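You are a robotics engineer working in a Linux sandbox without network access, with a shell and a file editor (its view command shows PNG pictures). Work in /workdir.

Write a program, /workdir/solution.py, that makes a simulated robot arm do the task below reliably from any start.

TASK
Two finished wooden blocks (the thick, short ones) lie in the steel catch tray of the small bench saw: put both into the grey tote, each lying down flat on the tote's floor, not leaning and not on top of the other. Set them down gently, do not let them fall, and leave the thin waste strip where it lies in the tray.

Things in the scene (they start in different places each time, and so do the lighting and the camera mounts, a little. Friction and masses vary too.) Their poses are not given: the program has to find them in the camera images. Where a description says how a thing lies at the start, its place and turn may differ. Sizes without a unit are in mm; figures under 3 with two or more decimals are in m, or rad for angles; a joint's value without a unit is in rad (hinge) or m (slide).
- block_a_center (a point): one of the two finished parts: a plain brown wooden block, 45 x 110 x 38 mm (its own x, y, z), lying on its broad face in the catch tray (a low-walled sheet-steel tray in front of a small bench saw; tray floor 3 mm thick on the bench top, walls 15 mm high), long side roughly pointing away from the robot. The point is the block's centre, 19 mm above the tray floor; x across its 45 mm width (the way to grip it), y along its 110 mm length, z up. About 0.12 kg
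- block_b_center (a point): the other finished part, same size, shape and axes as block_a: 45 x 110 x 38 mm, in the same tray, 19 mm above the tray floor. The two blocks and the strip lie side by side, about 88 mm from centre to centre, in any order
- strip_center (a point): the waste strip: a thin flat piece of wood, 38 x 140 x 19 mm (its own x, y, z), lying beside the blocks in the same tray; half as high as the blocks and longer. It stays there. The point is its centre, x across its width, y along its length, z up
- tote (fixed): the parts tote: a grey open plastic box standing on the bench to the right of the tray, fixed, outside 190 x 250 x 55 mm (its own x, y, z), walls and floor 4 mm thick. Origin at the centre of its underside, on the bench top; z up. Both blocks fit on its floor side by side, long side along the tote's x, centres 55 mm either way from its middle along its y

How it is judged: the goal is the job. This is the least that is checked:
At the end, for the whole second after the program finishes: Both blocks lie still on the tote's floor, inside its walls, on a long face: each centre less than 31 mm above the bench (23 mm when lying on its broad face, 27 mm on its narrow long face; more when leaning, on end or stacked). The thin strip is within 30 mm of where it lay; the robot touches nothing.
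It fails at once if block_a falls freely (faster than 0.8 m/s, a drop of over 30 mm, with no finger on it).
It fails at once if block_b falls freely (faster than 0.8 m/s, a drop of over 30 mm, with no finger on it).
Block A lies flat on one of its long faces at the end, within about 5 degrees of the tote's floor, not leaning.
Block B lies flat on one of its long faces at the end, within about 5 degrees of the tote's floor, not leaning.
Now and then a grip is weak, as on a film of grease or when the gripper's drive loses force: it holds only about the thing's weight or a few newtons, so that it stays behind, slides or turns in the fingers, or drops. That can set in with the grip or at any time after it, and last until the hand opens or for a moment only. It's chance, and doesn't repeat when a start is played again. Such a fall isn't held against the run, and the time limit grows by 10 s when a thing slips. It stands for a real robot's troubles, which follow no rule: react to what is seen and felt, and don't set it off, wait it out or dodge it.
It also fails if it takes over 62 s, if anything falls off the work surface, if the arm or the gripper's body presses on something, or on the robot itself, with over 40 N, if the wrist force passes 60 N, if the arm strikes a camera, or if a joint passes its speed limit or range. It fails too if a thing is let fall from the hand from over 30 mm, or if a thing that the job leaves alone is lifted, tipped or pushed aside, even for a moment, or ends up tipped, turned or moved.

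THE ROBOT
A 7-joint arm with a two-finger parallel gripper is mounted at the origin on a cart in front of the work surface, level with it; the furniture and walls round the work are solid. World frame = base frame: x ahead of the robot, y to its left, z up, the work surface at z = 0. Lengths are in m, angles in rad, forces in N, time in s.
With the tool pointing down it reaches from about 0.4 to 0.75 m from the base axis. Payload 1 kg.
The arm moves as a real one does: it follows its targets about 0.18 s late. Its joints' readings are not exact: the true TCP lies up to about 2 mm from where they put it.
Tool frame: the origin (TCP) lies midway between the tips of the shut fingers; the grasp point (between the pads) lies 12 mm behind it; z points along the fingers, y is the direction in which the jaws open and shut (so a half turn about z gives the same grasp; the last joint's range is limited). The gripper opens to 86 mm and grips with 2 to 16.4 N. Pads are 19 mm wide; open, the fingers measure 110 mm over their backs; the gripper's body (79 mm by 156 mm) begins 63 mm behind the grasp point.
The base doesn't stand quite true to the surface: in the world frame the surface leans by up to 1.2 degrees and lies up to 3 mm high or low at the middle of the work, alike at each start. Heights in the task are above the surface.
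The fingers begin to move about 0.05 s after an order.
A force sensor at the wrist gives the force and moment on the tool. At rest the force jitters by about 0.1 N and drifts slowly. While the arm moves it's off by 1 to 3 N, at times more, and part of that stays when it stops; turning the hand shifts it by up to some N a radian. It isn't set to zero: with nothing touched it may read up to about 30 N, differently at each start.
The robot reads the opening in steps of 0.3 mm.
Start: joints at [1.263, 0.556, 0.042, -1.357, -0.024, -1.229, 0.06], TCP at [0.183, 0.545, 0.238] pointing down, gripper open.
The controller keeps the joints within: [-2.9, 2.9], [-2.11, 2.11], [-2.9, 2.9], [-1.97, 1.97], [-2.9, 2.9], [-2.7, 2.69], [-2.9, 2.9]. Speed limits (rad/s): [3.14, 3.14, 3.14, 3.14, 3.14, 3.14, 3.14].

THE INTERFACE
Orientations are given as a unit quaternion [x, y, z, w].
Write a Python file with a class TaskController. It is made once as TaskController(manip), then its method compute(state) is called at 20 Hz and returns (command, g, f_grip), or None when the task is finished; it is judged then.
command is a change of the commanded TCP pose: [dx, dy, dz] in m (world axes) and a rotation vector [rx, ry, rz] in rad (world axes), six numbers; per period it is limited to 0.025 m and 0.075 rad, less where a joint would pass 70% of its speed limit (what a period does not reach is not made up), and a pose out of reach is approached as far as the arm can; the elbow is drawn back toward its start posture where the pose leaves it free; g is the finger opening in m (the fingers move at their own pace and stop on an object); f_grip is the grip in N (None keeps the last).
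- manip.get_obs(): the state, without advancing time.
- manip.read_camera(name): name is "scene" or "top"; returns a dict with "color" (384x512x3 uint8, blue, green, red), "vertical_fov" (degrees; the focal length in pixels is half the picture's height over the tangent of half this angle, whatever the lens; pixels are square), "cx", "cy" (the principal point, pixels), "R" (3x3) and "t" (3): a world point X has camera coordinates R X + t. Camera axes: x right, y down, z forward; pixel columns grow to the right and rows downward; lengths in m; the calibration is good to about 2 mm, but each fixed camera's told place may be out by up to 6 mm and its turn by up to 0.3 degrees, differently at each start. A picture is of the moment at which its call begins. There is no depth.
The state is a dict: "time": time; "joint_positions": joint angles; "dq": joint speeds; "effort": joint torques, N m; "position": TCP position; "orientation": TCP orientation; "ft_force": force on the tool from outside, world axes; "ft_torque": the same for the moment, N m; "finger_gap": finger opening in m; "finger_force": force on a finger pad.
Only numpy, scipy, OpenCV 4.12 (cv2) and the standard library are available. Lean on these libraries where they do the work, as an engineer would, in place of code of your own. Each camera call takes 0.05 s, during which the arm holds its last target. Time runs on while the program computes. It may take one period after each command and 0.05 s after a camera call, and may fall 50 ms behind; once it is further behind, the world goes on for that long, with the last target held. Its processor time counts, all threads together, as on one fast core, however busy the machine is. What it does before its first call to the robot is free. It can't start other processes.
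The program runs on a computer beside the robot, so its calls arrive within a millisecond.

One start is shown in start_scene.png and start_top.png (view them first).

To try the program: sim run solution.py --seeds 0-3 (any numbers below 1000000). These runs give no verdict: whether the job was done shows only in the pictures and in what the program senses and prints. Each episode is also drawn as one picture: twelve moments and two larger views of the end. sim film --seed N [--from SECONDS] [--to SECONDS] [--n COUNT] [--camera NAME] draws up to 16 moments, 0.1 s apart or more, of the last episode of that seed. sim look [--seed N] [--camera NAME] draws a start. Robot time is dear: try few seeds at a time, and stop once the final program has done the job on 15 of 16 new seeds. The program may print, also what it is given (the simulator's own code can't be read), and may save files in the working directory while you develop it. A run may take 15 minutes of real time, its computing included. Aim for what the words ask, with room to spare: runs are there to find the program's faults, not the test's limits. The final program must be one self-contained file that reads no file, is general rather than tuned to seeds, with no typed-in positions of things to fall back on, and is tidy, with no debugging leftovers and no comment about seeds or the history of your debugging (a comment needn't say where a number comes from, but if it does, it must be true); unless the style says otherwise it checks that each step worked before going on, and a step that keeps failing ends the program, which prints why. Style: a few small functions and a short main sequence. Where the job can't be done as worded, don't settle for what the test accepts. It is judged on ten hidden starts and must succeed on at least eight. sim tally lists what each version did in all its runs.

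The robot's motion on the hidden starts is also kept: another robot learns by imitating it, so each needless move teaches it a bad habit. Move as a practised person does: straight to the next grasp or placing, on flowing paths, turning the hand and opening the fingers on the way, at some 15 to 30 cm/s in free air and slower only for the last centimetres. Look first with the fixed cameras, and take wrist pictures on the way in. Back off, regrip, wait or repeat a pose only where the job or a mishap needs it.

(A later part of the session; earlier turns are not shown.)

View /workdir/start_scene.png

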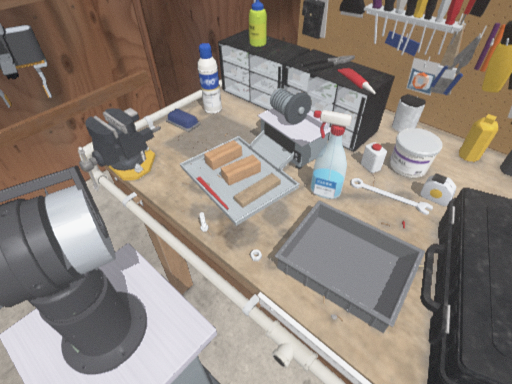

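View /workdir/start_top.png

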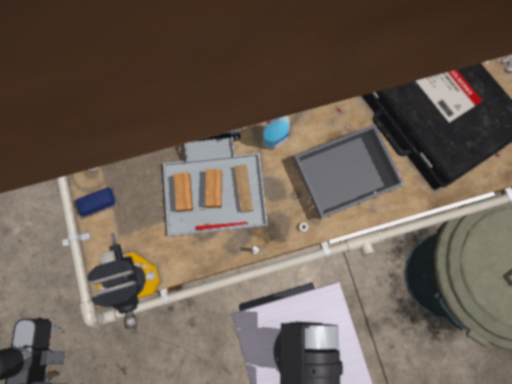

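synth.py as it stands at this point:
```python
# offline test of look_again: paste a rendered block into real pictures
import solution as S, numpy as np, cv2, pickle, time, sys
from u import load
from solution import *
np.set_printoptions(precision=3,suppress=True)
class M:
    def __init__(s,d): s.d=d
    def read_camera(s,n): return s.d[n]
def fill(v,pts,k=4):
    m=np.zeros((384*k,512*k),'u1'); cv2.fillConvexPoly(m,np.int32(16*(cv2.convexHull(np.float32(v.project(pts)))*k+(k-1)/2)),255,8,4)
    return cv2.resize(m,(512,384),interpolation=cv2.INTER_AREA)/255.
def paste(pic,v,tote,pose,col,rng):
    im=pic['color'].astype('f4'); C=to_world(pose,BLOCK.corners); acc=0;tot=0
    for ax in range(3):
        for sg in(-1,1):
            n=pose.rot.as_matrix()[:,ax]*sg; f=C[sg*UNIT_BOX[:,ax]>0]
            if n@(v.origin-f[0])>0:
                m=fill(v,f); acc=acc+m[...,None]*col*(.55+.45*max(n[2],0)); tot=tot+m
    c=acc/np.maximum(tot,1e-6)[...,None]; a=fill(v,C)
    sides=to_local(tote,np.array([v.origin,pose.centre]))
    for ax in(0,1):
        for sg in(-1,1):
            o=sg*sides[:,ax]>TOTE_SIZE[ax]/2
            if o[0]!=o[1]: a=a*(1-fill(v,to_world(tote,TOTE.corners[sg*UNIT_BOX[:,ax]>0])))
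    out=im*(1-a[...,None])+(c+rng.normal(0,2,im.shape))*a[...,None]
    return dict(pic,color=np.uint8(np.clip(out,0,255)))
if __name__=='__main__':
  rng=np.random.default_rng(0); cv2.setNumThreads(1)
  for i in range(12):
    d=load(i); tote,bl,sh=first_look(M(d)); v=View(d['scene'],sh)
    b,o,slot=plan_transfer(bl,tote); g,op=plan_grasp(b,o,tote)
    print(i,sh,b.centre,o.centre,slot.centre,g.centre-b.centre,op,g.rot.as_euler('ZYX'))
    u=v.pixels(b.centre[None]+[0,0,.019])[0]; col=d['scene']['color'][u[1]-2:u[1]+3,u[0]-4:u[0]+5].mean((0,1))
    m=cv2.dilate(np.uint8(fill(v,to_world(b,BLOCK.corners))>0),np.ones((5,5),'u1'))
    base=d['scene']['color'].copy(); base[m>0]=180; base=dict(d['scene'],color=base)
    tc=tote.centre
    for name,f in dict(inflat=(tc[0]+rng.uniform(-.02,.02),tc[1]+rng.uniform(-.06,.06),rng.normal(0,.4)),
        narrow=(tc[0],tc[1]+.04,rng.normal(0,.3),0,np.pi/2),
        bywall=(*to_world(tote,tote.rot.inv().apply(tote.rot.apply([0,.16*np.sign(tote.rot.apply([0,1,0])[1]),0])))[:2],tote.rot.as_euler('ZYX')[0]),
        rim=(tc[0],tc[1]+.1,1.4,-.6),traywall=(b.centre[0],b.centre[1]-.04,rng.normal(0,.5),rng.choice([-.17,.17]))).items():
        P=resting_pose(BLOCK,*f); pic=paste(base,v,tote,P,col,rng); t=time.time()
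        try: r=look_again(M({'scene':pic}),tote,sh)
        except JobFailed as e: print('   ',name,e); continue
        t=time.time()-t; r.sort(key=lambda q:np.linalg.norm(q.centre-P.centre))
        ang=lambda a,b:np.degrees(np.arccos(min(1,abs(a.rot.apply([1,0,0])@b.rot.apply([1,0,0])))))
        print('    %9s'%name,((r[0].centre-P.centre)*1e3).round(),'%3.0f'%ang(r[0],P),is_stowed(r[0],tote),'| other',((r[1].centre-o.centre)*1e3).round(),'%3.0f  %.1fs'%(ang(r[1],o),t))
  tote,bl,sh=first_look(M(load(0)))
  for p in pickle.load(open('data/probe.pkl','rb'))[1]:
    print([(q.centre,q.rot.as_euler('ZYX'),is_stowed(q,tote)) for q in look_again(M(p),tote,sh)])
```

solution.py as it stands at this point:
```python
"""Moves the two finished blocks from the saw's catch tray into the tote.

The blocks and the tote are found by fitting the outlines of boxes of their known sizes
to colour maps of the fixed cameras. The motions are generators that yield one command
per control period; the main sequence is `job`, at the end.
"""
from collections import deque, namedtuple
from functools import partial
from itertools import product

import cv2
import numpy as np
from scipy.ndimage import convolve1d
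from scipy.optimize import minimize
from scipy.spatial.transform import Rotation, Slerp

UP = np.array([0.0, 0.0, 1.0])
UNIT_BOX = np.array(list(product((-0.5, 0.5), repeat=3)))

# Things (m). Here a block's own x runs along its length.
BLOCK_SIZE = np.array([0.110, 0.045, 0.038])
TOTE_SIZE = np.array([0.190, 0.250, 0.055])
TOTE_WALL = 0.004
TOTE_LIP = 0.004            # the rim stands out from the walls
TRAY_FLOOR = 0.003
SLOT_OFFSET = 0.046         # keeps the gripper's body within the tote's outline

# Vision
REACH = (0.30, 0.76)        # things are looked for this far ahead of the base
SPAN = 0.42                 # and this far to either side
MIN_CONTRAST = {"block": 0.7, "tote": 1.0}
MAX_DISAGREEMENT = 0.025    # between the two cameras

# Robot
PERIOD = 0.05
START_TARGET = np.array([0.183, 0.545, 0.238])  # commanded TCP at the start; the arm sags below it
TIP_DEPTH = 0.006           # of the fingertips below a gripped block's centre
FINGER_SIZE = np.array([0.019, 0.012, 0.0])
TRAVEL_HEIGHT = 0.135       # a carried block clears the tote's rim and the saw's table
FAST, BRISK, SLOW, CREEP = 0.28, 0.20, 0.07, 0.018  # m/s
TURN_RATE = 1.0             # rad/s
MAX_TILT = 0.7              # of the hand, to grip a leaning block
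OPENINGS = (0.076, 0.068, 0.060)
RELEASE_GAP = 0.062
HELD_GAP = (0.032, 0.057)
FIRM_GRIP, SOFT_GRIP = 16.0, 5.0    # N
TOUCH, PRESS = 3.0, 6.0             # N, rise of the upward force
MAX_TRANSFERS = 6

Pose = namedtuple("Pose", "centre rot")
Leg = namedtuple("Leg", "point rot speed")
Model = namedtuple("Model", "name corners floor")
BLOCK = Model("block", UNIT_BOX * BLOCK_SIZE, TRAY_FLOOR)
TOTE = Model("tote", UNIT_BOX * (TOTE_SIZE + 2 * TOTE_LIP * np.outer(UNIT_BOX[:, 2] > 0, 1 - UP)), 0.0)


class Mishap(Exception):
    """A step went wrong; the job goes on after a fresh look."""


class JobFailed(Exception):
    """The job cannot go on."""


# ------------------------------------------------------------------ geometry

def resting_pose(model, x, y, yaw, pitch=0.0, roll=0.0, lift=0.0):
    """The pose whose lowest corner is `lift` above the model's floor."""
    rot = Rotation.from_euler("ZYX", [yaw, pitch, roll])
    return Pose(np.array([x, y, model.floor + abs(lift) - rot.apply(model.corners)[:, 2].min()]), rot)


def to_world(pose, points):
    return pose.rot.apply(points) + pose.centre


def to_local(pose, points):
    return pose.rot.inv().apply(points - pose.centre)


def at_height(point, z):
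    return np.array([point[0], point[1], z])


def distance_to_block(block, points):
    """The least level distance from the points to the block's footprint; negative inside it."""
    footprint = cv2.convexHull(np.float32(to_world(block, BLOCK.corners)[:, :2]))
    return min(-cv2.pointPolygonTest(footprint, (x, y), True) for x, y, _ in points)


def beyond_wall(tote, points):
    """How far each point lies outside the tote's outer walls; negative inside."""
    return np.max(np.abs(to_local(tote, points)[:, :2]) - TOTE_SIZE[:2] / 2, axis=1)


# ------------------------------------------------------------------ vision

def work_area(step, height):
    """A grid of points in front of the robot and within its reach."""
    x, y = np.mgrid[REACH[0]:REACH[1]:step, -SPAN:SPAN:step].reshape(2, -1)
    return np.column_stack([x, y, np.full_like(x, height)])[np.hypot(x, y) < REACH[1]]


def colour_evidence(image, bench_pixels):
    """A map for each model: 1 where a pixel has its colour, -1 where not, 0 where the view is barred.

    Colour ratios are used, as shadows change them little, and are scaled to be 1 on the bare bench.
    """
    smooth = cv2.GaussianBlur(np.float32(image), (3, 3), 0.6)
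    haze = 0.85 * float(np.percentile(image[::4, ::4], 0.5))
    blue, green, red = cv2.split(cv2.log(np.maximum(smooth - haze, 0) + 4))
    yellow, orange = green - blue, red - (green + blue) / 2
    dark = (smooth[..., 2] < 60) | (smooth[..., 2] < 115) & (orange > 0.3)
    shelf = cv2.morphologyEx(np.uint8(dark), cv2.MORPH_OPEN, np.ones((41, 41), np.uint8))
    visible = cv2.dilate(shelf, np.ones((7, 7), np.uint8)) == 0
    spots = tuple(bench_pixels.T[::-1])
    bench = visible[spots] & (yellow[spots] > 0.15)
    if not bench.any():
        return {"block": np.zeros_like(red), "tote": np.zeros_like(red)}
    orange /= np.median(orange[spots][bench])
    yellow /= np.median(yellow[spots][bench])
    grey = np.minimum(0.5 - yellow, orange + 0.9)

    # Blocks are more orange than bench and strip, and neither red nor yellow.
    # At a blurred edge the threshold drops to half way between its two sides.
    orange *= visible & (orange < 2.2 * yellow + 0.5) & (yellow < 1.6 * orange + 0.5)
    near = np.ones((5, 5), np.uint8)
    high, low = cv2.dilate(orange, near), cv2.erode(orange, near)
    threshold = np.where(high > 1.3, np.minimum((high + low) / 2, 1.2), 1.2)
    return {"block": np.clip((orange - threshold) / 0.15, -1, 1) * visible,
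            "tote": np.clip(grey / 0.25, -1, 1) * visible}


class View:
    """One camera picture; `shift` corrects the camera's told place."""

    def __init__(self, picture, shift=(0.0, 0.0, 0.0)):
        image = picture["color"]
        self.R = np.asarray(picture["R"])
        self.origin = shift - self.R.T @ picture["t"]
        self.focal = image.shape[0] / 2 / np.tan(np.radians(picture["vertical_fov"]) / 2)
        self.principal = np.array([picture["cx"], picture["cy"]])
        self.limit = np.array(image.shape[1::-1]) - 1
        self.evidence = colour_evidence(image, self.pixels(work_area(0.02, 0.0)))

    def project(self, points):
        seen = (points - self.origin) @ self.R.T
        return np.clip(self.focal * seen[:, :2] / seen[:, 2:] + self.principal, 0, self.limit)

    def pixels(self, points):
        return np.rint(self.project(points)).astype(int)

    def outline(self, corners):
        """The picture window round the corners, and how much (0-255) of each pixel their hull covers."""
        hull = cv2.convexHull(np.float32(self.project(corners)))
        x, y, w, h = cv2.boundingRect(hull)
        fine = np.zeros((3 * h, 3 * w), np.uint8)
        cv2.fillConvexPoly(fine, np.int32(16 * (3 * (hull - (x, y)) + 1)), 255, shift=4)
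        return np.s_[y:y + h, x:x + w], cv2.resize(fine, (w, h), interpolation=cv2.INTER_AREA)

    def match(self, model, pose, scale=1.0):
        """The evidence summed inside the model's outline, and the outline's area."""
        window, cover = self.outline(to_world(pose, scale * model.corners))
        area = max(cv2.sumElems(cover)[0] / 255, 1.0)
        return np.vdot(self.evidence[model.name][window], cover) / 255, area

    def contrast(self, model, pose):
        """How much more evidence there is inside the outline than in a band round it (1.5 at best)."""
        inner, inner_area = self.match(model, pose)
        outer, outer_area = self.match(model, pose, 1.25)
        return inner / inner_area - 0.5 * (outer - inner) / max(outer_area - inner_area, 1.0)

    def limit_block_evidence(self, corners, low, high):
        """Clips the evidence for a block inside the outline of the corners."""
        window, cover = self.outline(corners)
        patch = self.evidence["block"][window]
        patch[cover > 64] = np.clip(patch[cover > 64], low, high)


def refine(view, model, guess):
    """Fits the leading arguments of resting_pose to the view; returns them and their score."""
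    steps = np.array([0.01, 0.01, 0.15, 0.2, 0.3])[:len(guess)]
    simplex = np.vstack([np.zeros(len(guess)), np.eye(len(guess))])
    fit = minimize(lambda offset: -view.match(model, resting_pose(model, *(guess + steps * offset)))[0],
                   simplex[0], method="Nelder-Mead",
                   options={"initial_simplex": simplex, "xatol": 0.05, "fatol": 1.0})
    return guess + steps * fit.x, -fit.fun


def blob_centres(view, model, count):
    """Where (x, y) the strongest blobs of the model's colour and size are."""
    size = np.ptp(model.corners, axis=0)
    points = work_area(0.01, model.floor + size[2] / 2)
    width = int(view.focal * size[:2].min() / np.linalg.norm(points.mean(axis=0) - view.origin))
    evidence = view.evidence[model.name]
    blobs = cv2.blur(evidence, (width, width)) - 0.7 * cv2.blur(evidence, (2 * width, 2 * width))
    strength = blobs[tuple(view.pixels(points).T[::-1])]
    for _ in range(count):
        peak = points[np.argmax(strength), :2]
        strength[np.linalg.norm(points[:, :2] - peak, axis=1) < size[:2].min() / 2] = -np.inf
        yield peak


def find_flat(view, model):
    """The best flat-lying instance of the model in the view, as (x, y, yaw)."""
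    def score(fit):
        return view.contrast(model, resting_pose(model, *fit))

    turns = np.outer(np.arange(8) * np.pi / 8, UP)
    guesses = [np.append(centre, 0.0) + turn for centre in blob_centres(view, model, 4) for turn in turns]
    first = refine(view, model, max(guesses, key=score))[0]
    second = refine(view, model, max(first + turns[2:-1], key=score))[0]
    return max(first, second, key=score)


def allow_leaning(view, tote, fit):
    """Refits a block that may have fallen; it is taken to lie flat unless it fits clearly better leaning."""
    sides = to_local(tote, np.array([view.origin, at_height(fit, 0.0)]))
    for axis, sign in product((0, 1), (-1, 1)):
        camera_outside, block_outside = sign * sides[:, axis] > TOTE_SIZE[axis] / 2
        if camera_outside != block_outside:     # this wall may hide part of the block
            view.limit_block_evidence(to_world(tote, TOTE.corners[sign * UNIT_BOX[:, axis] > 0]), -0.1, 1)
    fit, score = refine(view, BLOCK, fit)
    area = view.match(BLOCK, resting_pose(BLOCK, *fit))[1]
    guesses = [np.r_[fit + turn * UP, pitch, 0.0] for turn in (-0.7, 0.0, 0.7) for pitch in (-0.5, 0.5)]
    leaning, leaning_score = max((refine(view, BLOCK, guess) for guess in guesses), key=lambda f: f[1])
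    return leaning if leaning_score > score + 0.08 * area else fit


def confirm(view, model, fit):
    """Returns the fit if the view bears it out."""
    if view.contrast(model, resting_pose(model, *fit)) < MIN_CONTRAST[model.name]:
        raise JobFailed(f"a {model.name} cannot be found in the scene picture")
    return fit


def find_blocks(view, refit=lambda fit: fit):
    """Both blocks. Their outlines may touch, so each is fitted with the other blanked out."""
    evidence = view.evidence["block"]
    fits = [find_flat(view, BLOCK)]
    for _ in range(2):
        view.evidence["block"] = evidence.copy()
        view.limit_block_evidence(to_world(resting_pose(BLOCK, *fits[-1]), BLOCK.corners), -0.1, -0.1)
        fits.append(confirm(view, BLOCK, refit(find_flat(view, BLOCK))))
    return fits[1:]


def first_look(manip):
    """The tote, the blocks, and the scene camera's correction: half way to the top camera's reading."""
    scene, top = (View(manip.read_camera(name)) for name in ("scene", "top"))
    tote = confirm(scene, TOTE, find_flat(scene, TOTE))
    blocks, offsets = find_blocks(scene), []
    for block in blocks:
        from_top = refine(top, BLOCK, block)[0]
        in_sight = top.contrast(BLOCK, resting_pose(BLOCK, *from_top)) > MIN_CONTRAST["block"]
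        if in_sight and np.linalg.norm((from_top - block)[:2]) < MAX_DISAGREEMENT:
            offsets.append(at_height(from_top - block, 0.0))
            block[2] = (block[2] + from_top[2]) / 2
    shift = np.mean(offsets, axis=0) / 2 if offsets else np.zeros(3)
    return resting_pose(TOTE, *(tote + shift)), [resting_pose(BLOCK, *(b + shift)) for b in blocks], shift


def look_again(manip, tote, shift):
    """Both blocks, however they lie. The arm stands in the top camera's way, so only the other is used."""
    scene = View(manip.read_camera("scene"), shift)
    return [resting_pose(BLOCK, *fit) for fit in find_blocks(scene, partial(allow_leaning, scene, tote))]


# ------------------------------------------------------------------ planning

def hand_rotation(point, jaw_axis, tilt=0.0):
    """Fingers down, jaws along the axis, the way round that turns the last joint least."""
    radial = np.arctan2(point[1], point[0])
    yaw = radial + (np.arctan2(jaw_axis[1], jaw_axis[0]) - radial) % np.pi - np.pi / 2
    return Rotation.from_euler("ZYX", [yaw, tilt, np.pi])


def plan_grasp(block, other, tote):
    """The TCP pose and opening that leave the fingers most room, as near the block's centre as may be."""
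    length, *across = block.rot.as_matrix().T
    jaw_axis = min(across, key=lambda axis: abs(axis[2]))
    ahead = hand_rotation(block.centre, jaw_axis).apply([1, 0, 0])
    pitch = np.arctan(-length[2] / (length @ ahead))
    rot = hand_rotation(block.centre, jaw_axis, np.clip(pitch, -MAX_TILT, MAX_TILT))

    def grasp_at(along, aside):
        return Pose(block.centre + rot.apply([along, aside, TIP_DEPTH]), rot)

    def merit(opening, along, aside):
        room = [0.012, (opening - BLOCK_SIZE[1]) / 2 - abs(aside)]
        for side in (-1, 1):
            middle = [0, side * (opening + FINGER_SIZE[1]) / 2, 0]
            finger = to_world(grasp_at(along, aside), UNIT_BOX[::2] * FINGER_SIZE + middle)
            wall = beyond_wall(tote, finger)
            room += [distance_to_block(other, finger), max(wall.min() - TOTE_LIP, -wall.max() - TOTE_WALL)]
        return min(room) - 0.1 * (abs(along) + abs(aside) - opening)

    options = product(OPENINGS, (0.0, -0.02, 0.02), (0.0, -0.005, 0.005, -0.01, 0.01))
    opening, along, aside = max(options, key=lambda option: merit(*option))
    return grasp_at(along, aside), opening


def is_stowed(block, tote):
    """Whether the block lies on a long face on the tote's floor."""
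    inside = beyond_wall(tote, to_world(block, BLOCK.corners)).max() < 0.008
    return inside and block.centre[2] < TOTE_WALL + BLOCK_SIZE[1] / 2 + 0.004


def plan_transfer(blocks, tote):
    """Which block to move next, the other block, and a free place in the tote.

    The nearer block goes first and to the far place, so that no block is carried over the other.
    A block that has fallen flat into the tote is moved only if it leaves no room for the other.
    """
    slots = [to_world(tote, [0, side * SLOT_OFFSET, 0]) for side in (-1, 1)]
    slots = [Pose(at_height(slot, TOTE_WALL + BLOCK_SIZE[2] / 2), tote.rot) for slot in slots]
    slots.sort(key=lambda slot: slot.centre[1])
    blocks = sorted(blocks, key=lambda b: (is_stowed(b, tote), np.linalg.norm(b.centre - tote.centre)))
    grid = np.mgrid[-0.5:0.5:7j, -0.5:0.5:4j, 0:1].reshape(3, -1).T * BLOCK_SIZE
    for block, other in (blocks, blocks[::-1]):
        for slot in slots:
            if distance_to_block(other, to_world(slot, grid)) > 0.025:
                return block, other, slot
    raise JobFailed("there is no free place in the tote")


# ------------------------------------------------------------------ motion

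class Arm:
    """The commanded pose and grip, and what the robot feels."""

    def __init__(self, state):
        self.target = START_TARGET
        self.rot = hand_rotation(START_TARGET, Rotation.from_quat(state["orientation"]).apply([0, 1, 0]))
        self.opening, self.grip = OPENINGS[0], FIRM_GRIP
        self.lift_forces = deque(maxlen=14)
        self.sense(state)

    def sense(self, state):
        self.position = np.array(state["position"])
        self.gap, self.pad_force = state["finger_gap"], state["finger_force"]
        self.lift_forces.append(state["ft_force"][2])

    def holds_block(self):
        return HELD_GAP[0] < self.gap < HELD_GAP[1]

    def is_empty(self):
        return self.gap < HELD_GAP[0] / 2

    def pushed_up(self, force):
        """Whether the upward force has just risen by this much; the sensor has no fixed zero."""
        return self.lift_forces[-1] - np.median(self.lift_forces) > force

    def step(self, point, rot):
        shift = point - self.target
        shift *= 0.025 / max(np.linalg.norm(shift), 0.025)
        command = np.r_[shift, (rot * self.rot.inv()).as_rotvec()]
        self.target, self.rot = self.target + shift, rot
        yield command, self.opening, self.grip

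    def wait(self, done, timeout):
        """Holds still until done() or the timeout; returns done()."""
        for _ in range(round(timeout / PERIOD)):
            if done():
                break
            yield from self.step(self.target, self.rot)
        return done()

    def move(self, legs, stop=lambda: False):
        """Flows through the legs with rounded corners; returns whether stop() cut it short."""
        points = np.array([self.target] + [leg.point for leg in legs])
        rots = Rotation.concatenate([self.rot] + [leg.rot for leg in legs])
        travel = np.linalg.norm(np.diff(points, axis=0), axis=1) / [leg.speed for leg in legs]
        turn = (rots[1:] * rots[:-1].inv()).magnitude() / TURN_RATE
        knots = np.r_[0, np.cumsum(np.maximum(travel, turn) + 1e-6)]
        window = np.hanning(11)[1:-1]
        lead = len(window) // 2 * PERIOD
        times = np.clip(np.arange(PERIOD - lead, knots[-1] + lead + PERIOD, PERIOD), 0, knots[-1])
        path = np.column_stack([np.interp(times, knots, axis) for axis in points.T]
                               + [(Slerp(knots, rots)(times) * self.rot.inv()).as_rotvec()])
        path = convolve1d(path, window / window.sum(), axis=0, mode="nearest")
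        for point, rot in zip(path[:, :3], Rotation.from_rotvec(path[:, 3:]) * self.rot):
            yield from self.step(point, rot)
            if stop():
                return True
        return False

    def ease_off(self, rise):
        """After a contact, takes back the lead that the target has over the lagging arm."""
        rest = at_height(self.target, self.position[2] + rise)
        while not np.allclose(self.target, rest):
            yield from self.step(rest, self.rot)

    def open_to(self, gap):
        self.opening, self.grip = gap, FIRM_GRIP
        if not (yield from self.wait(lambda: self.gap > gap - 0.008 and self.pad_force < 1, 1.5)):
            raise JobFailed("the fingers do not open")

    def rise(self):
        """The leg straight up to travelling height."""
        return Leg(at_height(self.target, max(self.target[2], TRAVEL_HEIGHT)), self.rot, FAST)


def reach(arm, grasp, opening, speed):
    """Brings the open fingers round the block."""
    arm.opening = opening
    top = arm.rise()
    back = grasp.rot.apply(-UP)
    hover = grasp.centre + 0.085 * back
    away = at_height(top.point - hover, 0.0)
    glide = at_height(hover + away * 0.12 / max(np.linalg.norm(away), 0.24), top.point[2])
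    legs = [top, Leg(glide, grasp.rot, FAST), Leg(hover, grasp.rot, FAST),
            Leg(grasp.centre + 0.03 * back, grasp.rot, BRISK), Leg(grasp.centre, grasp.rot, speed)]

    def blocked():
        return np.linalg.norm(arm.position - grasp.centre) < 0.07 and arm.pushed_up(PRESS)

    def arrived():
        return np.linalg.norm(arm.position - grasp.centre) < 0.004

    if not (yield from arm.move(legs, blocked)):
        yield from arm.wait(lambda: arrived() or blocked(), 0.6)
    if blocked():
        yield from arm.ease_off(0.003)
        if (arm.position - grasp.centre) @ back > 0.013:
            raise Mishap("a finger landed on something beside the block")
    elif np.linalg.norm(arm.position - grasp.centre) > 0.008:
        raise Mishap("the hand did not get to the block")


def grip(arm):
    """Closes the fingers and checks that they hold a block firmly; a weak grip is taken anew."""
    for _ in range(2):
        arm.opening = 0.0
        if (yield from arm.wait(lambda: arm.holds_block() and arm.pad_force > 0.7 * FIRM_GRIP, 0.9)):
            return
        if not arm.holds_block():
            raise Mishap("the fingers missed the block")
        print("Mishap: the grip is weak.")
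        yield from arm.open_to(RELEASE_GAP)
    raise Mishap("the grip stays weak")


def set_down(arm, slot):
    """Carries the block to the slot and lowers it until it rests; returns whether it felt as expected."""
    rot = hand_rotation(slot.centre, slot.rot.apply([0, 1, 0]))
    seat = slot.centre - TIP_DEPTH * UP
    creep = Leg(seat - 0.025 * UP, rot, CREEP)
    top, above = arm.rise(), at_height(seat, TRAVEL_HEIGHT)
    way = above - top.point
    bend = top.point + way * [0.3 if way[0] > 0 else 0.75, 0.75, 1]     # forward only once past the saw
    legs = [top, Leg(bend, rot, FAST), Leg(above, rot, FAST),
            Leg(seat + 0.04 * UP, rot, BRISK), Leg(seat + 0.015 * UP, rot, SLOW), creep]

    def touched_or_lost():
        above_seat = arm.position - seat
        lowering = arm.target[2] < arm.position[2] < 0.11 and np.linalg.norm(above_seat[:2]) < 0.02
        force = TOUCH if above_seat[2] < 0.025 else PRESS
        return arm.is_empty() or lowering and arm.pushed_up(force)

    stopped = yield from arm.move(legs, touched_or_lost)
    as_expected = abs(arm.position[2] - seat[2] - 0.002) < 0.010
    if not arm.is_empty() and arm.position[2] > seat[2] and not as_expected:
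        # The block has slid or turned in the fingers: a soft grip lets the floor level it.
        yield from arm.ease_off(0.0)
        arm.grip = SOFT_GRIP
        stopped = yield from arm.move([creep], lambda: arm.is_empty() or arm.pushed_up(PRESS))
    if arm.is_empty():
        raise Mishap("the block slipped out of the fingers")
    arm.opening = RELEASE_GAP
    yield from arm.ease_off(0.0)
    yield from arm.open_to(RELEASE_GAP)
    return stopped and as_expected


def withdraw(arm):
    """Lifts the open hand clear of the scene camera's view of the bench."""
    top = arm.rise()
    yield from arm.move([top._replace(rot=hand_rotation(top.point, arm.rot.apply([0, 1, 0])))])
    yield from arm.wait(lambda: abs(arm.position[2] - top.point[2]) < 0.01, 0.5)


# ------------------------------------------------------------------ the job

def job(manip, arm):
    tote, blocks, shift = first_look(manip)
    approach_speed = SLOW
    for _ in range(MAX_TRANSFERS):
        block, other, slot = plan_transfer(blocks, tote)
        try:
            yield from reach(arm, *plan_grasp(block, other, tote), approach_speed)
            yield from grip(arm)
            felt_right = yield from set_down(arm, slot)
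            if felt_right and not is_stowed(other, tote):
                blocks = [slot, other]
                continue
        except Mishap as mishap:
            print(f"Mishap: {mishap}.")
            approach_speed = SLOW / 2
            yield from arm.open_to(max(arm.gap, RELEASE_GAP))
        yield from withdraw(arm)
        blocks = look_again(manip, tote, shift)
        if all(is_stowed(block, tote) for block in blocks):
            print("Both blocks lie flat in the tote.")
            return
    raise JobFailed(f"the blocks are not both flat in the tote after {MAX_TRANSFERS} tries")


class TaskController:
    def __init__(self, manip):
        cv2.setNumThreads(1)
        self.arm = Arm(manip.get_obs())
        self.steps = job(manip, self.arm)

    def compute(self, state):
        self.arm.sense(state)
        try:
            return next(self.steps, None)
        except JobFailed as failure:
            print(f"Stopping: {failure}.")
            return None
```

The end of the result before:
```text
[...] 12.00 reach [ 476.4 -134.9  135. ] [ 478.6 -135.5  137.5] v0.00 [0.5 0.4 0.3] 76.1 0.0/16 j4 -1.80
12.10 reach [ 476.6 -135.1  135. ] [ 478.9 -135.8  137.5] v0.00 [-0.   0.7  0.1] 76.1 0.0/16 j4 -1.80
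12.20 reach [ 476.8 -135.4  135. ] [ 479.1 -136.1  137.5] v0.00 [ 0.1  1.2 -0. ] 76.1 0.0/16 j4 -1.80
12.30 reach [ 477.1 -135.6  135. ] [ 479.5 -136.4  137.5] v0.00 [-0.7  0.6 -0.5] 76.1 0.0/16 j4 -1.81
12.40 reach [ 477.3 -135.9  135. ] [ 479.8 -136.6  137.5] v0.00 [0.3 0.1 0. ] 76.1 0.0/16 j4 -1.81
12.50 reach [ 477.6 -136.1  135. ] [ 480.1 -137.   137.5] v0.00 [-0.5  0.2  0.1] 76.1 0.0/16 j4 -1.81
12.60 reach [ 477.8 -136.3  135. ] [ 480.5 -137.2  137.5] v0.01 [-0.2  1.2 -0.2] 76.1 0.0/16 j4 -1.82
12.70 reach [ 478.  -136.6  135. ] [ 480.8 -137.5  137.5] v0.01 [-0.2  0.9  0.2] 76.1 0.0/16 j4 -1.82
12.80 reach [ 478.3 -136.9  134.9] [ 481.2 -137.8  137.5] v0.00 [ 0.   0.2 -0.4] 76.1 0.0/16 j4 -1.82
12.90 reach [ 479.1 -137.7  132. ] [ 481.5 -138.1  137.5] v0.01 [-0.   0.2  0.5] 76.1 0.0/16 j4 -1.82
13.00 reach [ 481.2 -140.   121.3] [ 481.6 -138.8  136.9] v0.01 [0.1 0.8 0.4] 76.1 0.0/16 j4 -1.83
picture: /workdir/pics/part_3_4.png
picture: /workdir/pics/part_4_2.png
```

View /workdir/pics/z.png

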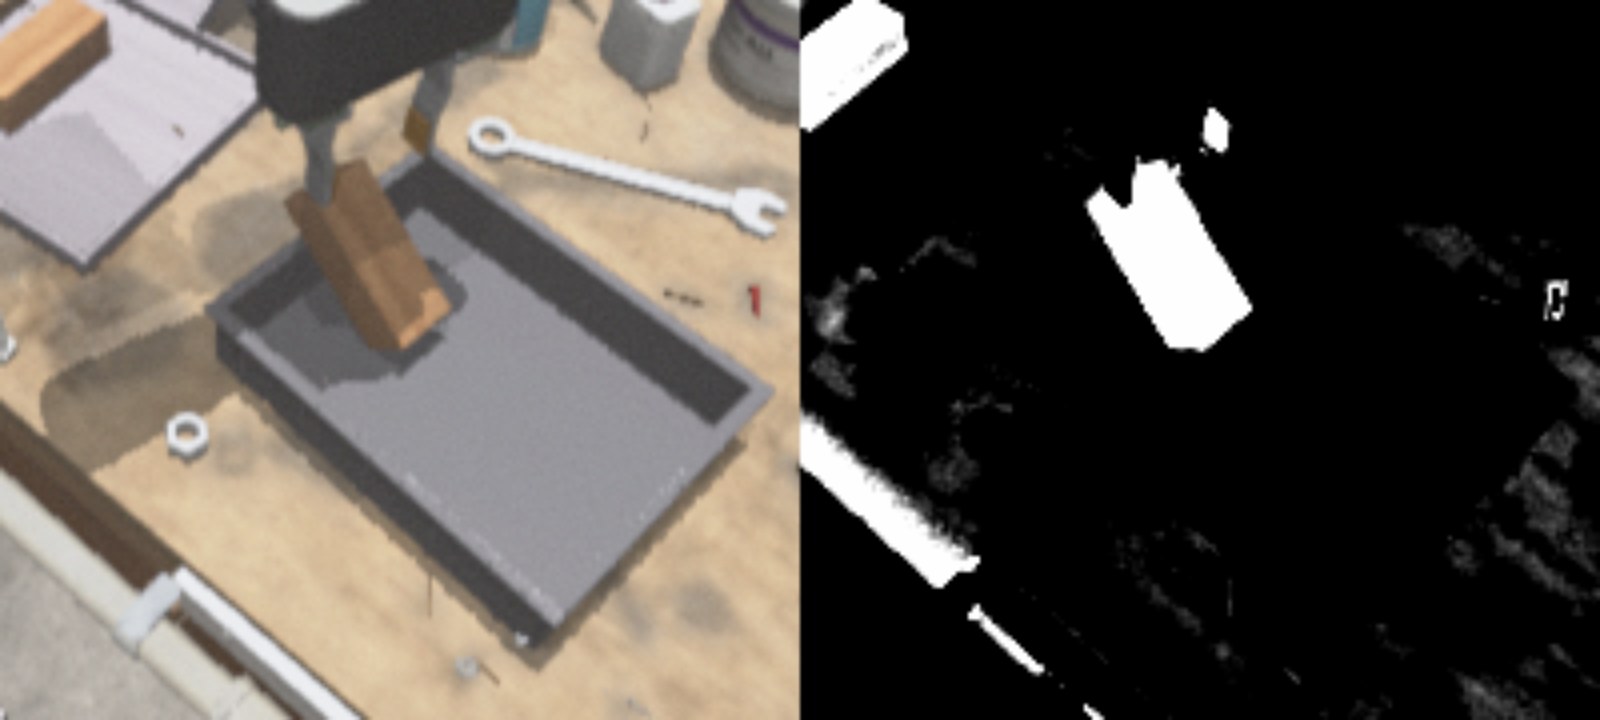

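```bash
cd /workdir; python3 - <<'E'
s=open('solution.py').read()
def rep(a,b):
    global s
    assert a in s,a
    s=s.replace(a,b)
rep('''

# ------------------------------------------------------------------ vision
''','''

def wall_overlap(tote, block):
    """How far the block would have to move in, out or up not to pass through a wall of the tote."""
    points = to_world(block, BLOCK_GRID)
    wall = beyond_wall(tote, points)
    below_rim = TOTE_SIZE[2] - points[np.abs(wall) < 0.006, 2].min(initial=np.inf)
    return max(0.0, min(wall.max(), -wall.min() - TOTE_WALL, below_rim))


# ------------------------------------------------------------------ vision
''')
rep('''TOTE = Model(''','''BLOCK_GRID = np.mgrid[-0.5:0.5:12j, -0.5:0.5:3j, -0.5:0.5:2j].reshape(3, -1).T * BLOCK_SIZE
TOTE = Model(''')
rep('''    grid = np.mgrid[-0.5:0.5:7j, -0.5:0.5:4j, 0:1].reshape(3, -1).T * BLOCK_SIZE
''','')
rep("to_world(slot, grid)","to_world(slot, BLOCK_GRID)")
a=s.index("def refine("); b=s.index("def blob_centres")
s=s[:a]+'''def refine(view, model, guess, penalty=lambda pose: 0.0):
    """Fits the leading arguments of resting_pose to the view; returns them and their score."""
    steps = np.array([0.01, 0.01, 0.15, 0.2, 0.3])[:len(guess)]

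    def cost(offset):
        pose = resting_pose(model, *(guess + steps * offset))
        return penalty(pose) - view.match(model, pose)[0]

    simplex = np.vstack([np.zeros(len(guess)), np.eye(len(guess))])
    fit = minimize(cost, simplex[0], method="Nelder-Mead",
                   options={"initial_simplex": simplex, "xatol": 0.05, "fatol": 1.0})
    return guess + steps * fit.x, -fit.fun


'''+s[b:]
a=s.index("def allow_leaning("); b=s.index("def confirm")
s=s[:a]+'''def hiding_walls(view, tote, point):
    """The corners of each wall of the tote that stands between the camera and the point."""
    sides = to_local(tote, np.array([view.origin, point]))
    for axis, sign in product((0, 1), (-1, 1)):
        camera_outside, point_outside = sign * sides[:, axis] > TOTE_SIZE[axis] / 2
        if camera_outside != point_outside:
            yield to_world(tote, TOTE.corners[sign * UNIT_BOX[:, axis] > 0])


def allow_leaning(view, tote, fit):
    """Refits a block that may have fallen; it is taken to lie flat unless it fits clearly better leaning."""
    area = view.match(BLOCK, resting_pose(BLOCK, *fit))[1]
    walls = list(hiding_walls(view, tote, at_height(fit, 0.0)))

    def penalty(pose):
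        return area * wall_overlap(tote, pose) / BLOCK_SIZE[1]

    for wall in walls:      # a leaning block may show in front of such a wall or be hidden by it
        view.limit_block_evidence(wall, -0.1, 1)
    guesses = [np.r_[fit + turn * UP, pitch, 0.0] for turn in (-0.7, 0.0, 0.7) for pitch in (-0.5, 0.5)]
    leaning, leaning_score = max((refine(view, BLOCK, g, penalty) for g in guesses), key=lambda f: f[1])
    evidence = view.evidence["block"].copy()
    for wall in walls:      # a flat one can only be hidden
        view.limit_block_evidence(wall, -0.1, -0.1)
    flat, flat_score = refine(view, BLOCK, fit, penalty)
    view.evidence["block"] = evidence
    return leaning if leaning_score > flat_score + 0.08 * area else flat


'''+s[b:]
rep("def resting_pose(model, x, y, yaw, pitch=0.0, roll=0.0, lift=0.0):\n    \"\"\"The pose whose lowest corner is `lift` above the model's floor.","def resting_pose(model, x, y, yaw, pitch=0.0, roll=0.0):\n    \"\"\"The pose whose lowest corner rests on the model's floor.")
rep(" + abs(lift)","")
a=s.index("def hand_rotation("); b=s.index("def plan_grasp")
s=s[:a]+'''def hand_rotation(point, jaw_axis, current, tilt=0.0):
    """Fingers down, jaws along the axis, the way round nearest `current` that suits the last joint's range."""
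    radial = np.arctan2(point[1], point[0])
    middle = np.clip(current.as_euler("ZYX")[0], radial - 0.7, radial + 0.7)
    yaw = middle + (np.arctan2(jaw_axis[1], jaw_axis[0]) - middle) % np.pi - np.pi / 2
    return Rotation.from_euler("ZYX", [yaw, tilt, np.pi])


def upright(rot):
    """The hand's rotation with the fingers pointing straight down."""
    return Rotation.from_euler("ZYX", [rot.as_euler("ZYX")[0], 0.0, np.pi])


'''+s[b:]
rep("def plan_grasp(block, other, tote):","def plan_grasp(block, other, tote, current):")
rep("hand_rotation(block.centre, jaw_axis).apply","hand_rotation(block.centre, jaw_axis, current).apply")
rep("jaw_axis, np.clip(","jaw_axis, current, np.clip(")
rep('hand_rotation(START_TARGET, Rotation.from_quat(state["orientation"]).apply([0, 1, 0]))','upright(Rotation.from_quat(state["orientation"]))')
rep("slot.rot.apply([0, 1, 0]))","slot.rot.apply([0, 1, 0]), arm.rot)")
rep("TURN_RATE = 1.0","TURN_RATE = 1.2")
rep("FAST, BRISK,","LOOK_HEIGHT = 0.18          # the fingers do not hide a leaning block\nFAST, BRISK,")
rep('''def reach(arm, grasp, opening, speed):
    """Brings the open fingers round the block."""
''','''def reach(arm, grasp, opening, wary):
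    """Brings the open fingers round the block; more slowly if `wary` of what lies beside it."""
''')
rep('''    legs = [top, Leg(glide, grasp.rot, FAST), Leg(hover, grasp.rot, FAST),
            Leg(grasp.centre + 0.03 * back, grasp.rot, BRISK), Leg(grasp.centre, grasp.rot, speed)]
''','''    ways = (glide, hover, grasp.centre + 0.03 * back, grasp.centre)
    speeds = (FAST, BRISK, SLOW, SLOW / 2) if wary else (FAST, FAST, BRISK, SLOW)
    legs = [top] + [Leg(point, grasp.rot, speed) for point, speed in zip(ways, speeds)]
''')
rep("grasp.centre) < 0.07 and arm.pushed_up","grasp.centre) < 0.08 and arm.pushed_up")
a=s.index("def withdraw("); b=s.index("# ------------------------------------------------------------------ the job")
s=s[:a]+'''def withdraw(arm, height):
    """Lifts the open hand clear of the scene camera's view of the bench."""
    top = at_height(arm.target, height)
    yield from arm.move([arm.rise(), Leg(top, upright(arm.rot), FAST)])
    yield from arm.wait(lambda: abs(arm.position[2] - height) < 0.01, 0.5)


'''+s[b:]
a=s.index("def job("); b=s.index("class TaskController")
s=s[:a]+'''def job(manip, arm):
    tote, blocks, shift = first_look(manip)
    felt_right = True
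    for _ in range(MAX_TRANSFERS):
        block, other, slot = plan_transfer(blocks, tote)
        grasp, opening = plan_grasp(block, other, tote, arm.rot)
        try:
            yield from reach(arm, grasp, opening, wary=not felt_right)
            yield from grip(arm)
            felt_right = yield from set_down(arm, slot)
        except Mishap as mishap:
            print(f"Mishap: {mishap}.")
            felt_right = False
            yield from arm.open_to(max(arm.gap, RELEASE_GAP))
        if felt_right and not is_stowed(other, tote):
            blocks = [slot, other]
            continue
        yield from withdraw(arm, TRAVEL_HEIGHT if felt_right else LOOK_HEIGHT)
        blocks = look_again(manip, tote, shift)
        if all(is_stowed(block, tote) for block in blocks):
            print("Both blocks lie flat in the tote.")
            return
    raise JobFailed(f"the blocks are not both flat in the tote after {MAX_TRANSFERS} tries")


'''+s[b:]
open('solution.py','w').write(s)
t=open('synth.py').read().replace("plan_grasp(b,o,tote)","plan_grasp(b,o,tote,Rotation.identity())")
t=t.replace("rim=(tc[0],tc[1]+.1,1.4,-.6)","rim=lean(tote,[0,1],.125),rimN=lean(tote,[-1,0],.095),rimF=lean(tote,[1,0],.095),rimR=lean(tote,[0,-1],.125),out=lean(tote,[0,1],.125,1)")
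t=t.replace("if __name__",'''def lean(tote,d,h,out=0):
    y=(tote.rot.as_euler('ZYX')[0]+np.pi/2)%np.pi-np.pi/2+np.arctan2(d[1],d[0]); u=np.array([np.cos(y),np.sin(y)])
    for o in np.arange(0,.08,.001):
        f=(*(tote.centre[:2]+u*(h+(o if out else -o))),y+.15,.65 if out else -.65)
        if o>.01 and o<.1:
            r=f
            if o>.012 and wall_overlap(tote,resting_pose(BLOCK,*f))>0.001: return r
if __name__''').replace("for i in range(12)","for i in (0,1,4,8,10)")
open('synth.py','w').write(t)
E
OMP_NUM_THREADS=1 python3 synth.py | cut -c1-150
cat > replay.py <<'E'
from synth import *
import glob
for f in sorted(glob.glob('data/r*.pkl')):
    log,pics=pickle.load(open(f,'rb')); tote,bl,sh=first_look(M(dict(pics[:2])))
    for n,p in pics[2:]:
        r=look_again(M({n:p}),tote,sh); v=View(p,sh)
        print(f[6:12],[(to_local(tote,b.centre).round(3).tolist(),b.rot.as_euler('ZYX').round(2).tolist(),int(is_stowed(b,tote)),round(float(v.contrast(BLOCK,b)),2)) for b in r])
E
OMP_NUM_THREADS=1 python3 replay.py
```

```text
0 [ 0.002 -0.     0.   ] [ 0.436 -0.003  0.022] [0.475 0.168 0.022] [ 0.481 -0.311  0.023] [ 0.    -0.    -0.006] 0.076 [-0.366  0.     3.142]
       inflat [0. 0. 0.]   0 True | other [-0. -0.  0.]   1  0.6s
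       narrow [ 3.  1. -4.]   3 True | other [-0. -0.  0.]   1  0.5s
       bywall [ 0. -0.  0.]   0 False | other [-0. -0.  0.]   1  0.5s
          rim [-6. -8. 12.]  22 False | other [-0. -0.  0.]   1  0.6s
         rimN [12.  0.  9.]  15 False | other [-0. -0.  0.]   1  0.6s
         rimF [-20.  -5.  13.]  23 False | other [-0. -0.  0.]   1  0.6s
         rimR [-11.  10.   6.]  14 False | other [-0. -0.  0.]   1  0.6s
          out [-1.  6. -3.]  77 False | other [-0. -0.  0.]   1  0.6s
     traywall [ 5.  6. -9.]  12 False | other [-0. -0.  0.]   1  0.5s
1 [-0.002  0.005  0.   ] [0.51  0.056 0.022] [0.502 0.144 0.022] [ 0.47  -0.258  0.023] [ 0.     0.    -0.006] 0.076 [0.105 0.    3.142]
       inflat [1. 0. 0.]   0 True | other [-1. -0.  0.]   1  0.6s
       narrow [ 3.  1. -4.]   3 True | other [-1. -0.  0.]   1  0.7s
       bywall [ 0.  3. -0.]   5 False | other [-1. -0.  0.]   1  0.5s
          rim [-5. -9. 10.]  18 False | other [0. 0. 0.]   1  0.6s
         rimN [16. -2.  5.]  11 False | other [-1. -0.  0.]   1  0.5s
         rimF [-11.  -2.  10.]  38 False | other [0. 0. 0.]   1  0.6s
         rimR [-6. 15.  2.]  77 False | other [-1. -1.  0.]   1  0.6s
          out [ 2.  6. -4.]  78 False | other [-1. -0.  0.]   1  0.6s
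     traywall [ 9.  7. -9.]  10 False | other [-1. -0.  0.]   1  0.5s
4 [0.001 0.001 0.   ] [0.485 0.08  0.022] [0.47  0.166 0.022] [ 0.459 -0.273  0.023] [ 0.     0.    -0.006] 0.076 [0.067 0.    3.142]
       inflat [1. 0. 0.]   0 True | other [-0.  1.  0.]   1  0.5s
       narrow [ 3.  1. -3.]   3 True | other [-0.  0.  0.]   1  0.5s
       bywall [1. 0. 0.]   1 False | other [-0.  1.  0.]   1  0.5s
          rim [-10. -10.  13.]  24 False | other [-0.  1.  0.]   1  0.6s
         rimN [12.  0.  9.]  19 False | other [-0.  0.  0.]   1  0.5s
         rimF [-14.  -3.  13.]  27 False | other [-0.  1.  0.]   1  0.6s
         rimR [-8. 11.  5.]   9 False | other [-0.  1.  0.]   1  0.6s
          out [ 4.  5. -3.]  77 False | other [-0.  0.  0.]   1  0.6s
     traywall [ 6.  6. -9.]  13 False | other [-0.  1.  0.]   1  0.6s
8 [-0.002  0.     0.   ] [0.433 0.113 0.022] [0.44  0.202 0.022] [ 0.495 -0.322  0.023] [ 0.     0.    -0.006] 0.076 [-0.131  0.     3.142]
       inflat [ 0.  0. -0.]   1 True | other [4. 2. 0.]   1  0.5s
       narrow [ 3.  1. -4.]   3 True | other [4. 2. 0.]   1  0.6s
       bywall [1. 1. 0.]   1 False | other [4. 2. 0.]   1  0.5s
          rim [-10.  -8.  11.]  20 False | other [4. 2. 0.]   1  0.6s
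         rimN [11.  0.  9.]  15 False | other [4. 2. 0.]   1  0.6s
         rimF [-10.  -2.  11.]  38 False | other [4. 2. 0.]   1  0.6s
         rimR [-5.  9.  9.]  17 False | other [4. 2. 0.]   1  0.6s
          out [ 27.  18. -29.]  71 False | other [4. 2. 0.]   1  0.5s
     traywall [ 5.  7. -9.]  13 False | other [3. 2. 0.]   4  0.6s
10 [-0.001 -0.001  0.   ] [0.438 0.041 0.022] [0.448 0.216 0.022] [ 0.405 -0.291  0.023] [ 0.     0.    -0.006] 0.076 [-0.082  0.     3.142]
       inflat [1. 0. 0.]   0 True | other [ 0. -0.  0.]   1  0.6s
       narrow [ 2.  2. -4.]   2 True | other [ 0. -0.  0.]   1  0.7s
       bywall [ 0.  0. -0.]   0 False | other [ 0. -0.  0.]   1  0.8s
          rim [ -9. -11.  14.]  32 False | other [ 0. -0.  0.]   1  1.2s
         rimN [11.  1.  9.]  17 False | other [ 0. -0.  0.]   1  0.7s
         rimF [-11.   0.  12.]  27 False | other [ 0. -0.  0.]   1  0.6s
         rimR [-9. 10.  5.]  13 False | other [ 0. -0.  0.]   1  0.6s
          out [-5.  5.  1.]  73 False | other [ 0. -0.  0.]   1  0.5s
     traywall [ 6.  6. -9.]  13 False | other [ 0. -0.  0.]   1  0.5s
[(array([ 0.48 , -0.321,  0.022]), array([-3.077,  0.   ,  0.   ]), np.True_), (array([0.475, 0.168, 0.022]), array([-0.274,  0.   ,  0.   ]), np.Fals
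[(array([ 0.469, -0.227,  0.022]), array([-3.079,  0.   ,  0.   ]), np.True_), (array([ 0.481, -0.32 ,  0.022]), array([-3.082,  0.   ,  0.   ]), np.T
307017 [([-0.0, 0.041, -0.006], [-0.07, 0.0, 0.0], 1, 1.34), ([-0.001, -0.049, -0.006], [3.05, 0.0, 0.0], 1, 1.34)]
311068 [([-0.114, 0.364, -0.006], [-3.03, 0.0, 0.0], 0, 1.26), ([-0.097, 0.189, -0.006], [-3.06, 0.0, 0.0], 0, 1.34)]
311068 [([0.004, 0.044, -0.006], [3.01, 0.0, 0.0], 1, 1.4), ([0.007, -0.047, -0.006], [-0.09, 0.0, 0.0], 1, 1.44)]
314723 [([0.002, -0.046, -0.006], [0.09, 0.0, 0.0], 1, 1.4), ([0.001, 0.045, -0.005], [0.05, 0.0, 0.0], 1, 1.37)]
316955 [([-0.015, -0.2, -0.006], [-0.7, 0.0, 0.0], 0, 1.32), ([0.01, -0.501, -0.005], [-2.95, 0.0, 0.0], 0, 1.25)]
316955 [([-0.004, 0.045, -0.006], [3.02, 0.0, 0.0], 1, 1.39), ([-0.004, -0.047, -0.006], [2.98, 0.0, 0.0], 1, 1.35)]
318198 [([0.027, -0.006, -0.006], [-3.03, 0.0, 0.0], 1, 1.38), ([0.034, 0.517, -0.005], [-2.86, 0.0, 0.0], 0, 1.3)]
318198 [([0.0, -0.047, -0.006], [3.09, 0.0, 0.0], 1, 1.42), ([0.005, 0.046, -0.005], [3.05, 0.0, 0.0], 1, 1.37)]
321910 [([-0.085, 0.343, -0.006], [-3.05, 0.0, 0.0], 0, 1.17), ([0.004, -0.04, -0.005], [3.04, 0.0, 0.0], 1, 1.36)]
321910 [([0.004, 0.051, -0.005], [-0.14, 0.0, 0.0], 1, 1.33), ([0.004, -0.04, -0.005], [3.06, 0.0, 0.0], 1, 1.37)]
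322203 [([-0.032, -0.462, -0.006], [-0.19, 0.0, 0.0], 0, 1.25), ([0.035, -0.052, -0.005], [3.11, 0.0, 0.0], 1, 0.96)]
322203 [([-0.002, 0.044, -0.006], [-3.08, 0.0, 0.0], 1, 1.38), ([0.035, -0.051, -0.006], [-0.02, 0.0, 0.0], 1, 0.96)]
322838 [([0.002, -0.051, -0.006], [-2.99, 0.0, 0.0], 1, 1.41), ([0.004, 0.042, -0.005], [0.15, 0.0, 0.0], 1, 1.41)]
323887 [([0.002, 0.05, -0.005], [-0.09, 0.0, 0.0], 1, 1.4), ([0.003, -0.043, -0.005], [-0.09, 0.0, 0.0], 1, 1.42)]
324695 [([0.001, -0.043, -0.006], [-0.09, 0.0, 0.0], 1, 1.39), ([0.001, 0.048, -0.006], [-0.1, 0.0, 0.0], 1, 1.36)]
325089 [([0.003, 0.044, -0.006], [-3.04, 0.0, 0.0], 1, 1.4), ([0.001, -0.048, -0.006], [0.1, 0.0, 0.0], 1, 1.41)]
325268 [([0.001, 0.048, -0.006], [-3.04, 0.0, 0.0], 1, 1.38), ([0.002, -0.045, -0.006], [-3.03, 0.0, 0.0], 1, 1.43)]
327417 [([-0.035, 0.208, -0.006], [-2.93, 0.0, 0.0], 0, 1.24), ([-0.071, 0.476, -0.006], [-0.14, 0.0, 0.0], 0, 1.31)]
327417 [([0.008, -0.046, -0.006], [-0.0, 0.0, 0.0], 1, 1.25), ([0.002, 0.045, -0.006], [3.06, 0.0, 0.0], 1, 1.4)]
327476 [([-0.004, 0.09, 0.03], [1.53, -0.76, -0.17], 0, 1.32), ([-0.029, 0.393, -0.006], [-3.02, 0.0, 0.0], 0, 1.28)]
327476 [([-0.023, 0.07, -0.005], [-2.83, 0.0, 0.0], 1, 1.28), ([-0.029, 0.393, -0.006], [-3.02, 0.0, 0.0], 0, 1.27)]
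327476 [([0.006, -0.046, -0.005], [-0.13, 0.0, 0.0], 1, 1.39), ([-0.022, 0.07, -0.006], [-2.81, 0.0, 0.0], 1, 1.31)]
327934 [([0.002, -0.048, -0.006], [3.06, 0.0, 0.0], 1, 1.43), ([0.004, 0.045, -0.005], [3.08, 0.0, 0.0], 1, 1.41)]
329466 [([-0.011, -0.044, -0.006], [3.02, 0.0, 0.0], 1, 1.35), ([-0.038, 0.38, -0.005], [-0.41, 0.0, 0.0], 0, 1.29)]
329466 [([0.017, 0.048, -0.005], [3.02, 0.0, 0.0], 1, 1.37), ([-0.01, -0.044, -0.005], [3.01, 0.0, 0.0], 1, 1.35)]
```

```bash
cd /workdir; sed -i 's/"block": 0.7,/"block": 0.65,/' solution.py; python3 - <<'E'
t=open('synth.py').read()
a=t.index("    for o in np.arange(0,.08"); b=t.index("if __name__")
t=t[:a]+'''    for o in np.arange(.09,0,-.001):
        f=(*(tote.centre[:2]+u*(h+(o if out else -o))),y+.15,.65 if out else -.65)
        if wall_overlap(tote,resting_pose(BLOCK,*f))>0: return f
'''+t[b:]
open('synth.py','w').write(t)
E
OMP_NUM_THREADS=1 python3 synth.py | grep -E "rim|out" | cut -c1-60
(cat solution.py wrap.py; echo "OFF=.098;TURN=1.4"; cat inj3.py) > dev1.py; sim run dev1.py --seeds 4
```

```text
          rim [-1. -1.  3.]   3 False | other [-0. -0.  0.] 
         rimN [ 17.   7. -29.]  37 True | other [-0. -0.  0.
         rimF [-0. -0.  3.]   6 False | other [-0. -0.  0.] 
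         rimR [ 1.  0. -1.]   2 False | other [-0. -0.  0.] 
          out [ 23.  13. -29.]  54 False | other [-0. -0.  0
          rim [-1. -0.  2.]   0 False | other [0. 0. 0.]   1
         rimN [-1. -0.  2.]   2 False | other [-1. -0.  0.] 
         rimF [-3. -0.  6.]   5 False | other [-1. -0.  0.] 
         rimR [ 1.  1. -1.]   3 False | other [-1. -0.  0.] 
          out [ 25.  15. -29.]  60 False | other [-1. -0.  0
          rim [-2. -2.  5.]   6 False | other [-0.  1.  0.] 
         rimN [ 16.   7. -29.]  38 True | other [-0.  0.  0.
         rimF [-1. -1.  4.]   7 False | other [-0.  1.  0.] 
         rimR [-0. -0.  1.]   0 False | other [-0.  1.  0.] 
          out [ 21.  15. -29.]  52 False | other [-0.  1.  0
          rim [-2. -1.  3.]   4 False | other [4. 2. 0.]   1
         rimN [-0. -0.  2.]   2 False | other [4. 2. 0.]   1
         rimF [-2.  0.  6.]   8 False | other [4. 2. 0.]   1
         rimR [-0. -0.  1.]   0 False | other [4. 2. 0.]   1
          out [ 25.  12. -29.]  55 False | other [4. 2. 0.] 
          rim [-1. -0.  1.]   1 False | other [ 0. -0.  0.] 
         rimN [ 0. -0.  1.]   1 False | other [ 0. -0.  0.] 
         rimF [-8. -2. 10.]  34 False | other [ 0. -0.  0.] 
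         rimR [-0. -0.  1.]   1 False | other [ 0. -0.  0.] 
          out [ 19.  14. -29.]  51 False | other [ 0. -0.  0
seed 4: stopped at 0.10 s: the program stopped with an error, or used up its computing time (0.1 s)
  peaks (forces smoothed over 0.04 s; joint_speed as a share of its limit): {'wrist_N': 0.07, 'joint_speed': 0.0}
  printed:
    Traceback (most recent call last):
      File "/workdir/dev1.py", line 581, in compute
        c=super().compute(st)
      File "/workdir/dev1.py", line 554, in compute
        return next(self.steps, None)
      File "/workdir/dev1.py", line 527, in job
        yield from reach(arm, grasp, opening, wary=not felt_right)
                   ~~~~~^^^^^^^^^^^^^^^^^^^^^^^^^^^^^^^^^^^^^^^^^^
    TypeError: _w.<locals>.g() got an unexpected keyword argument 'wary'
1 run
```

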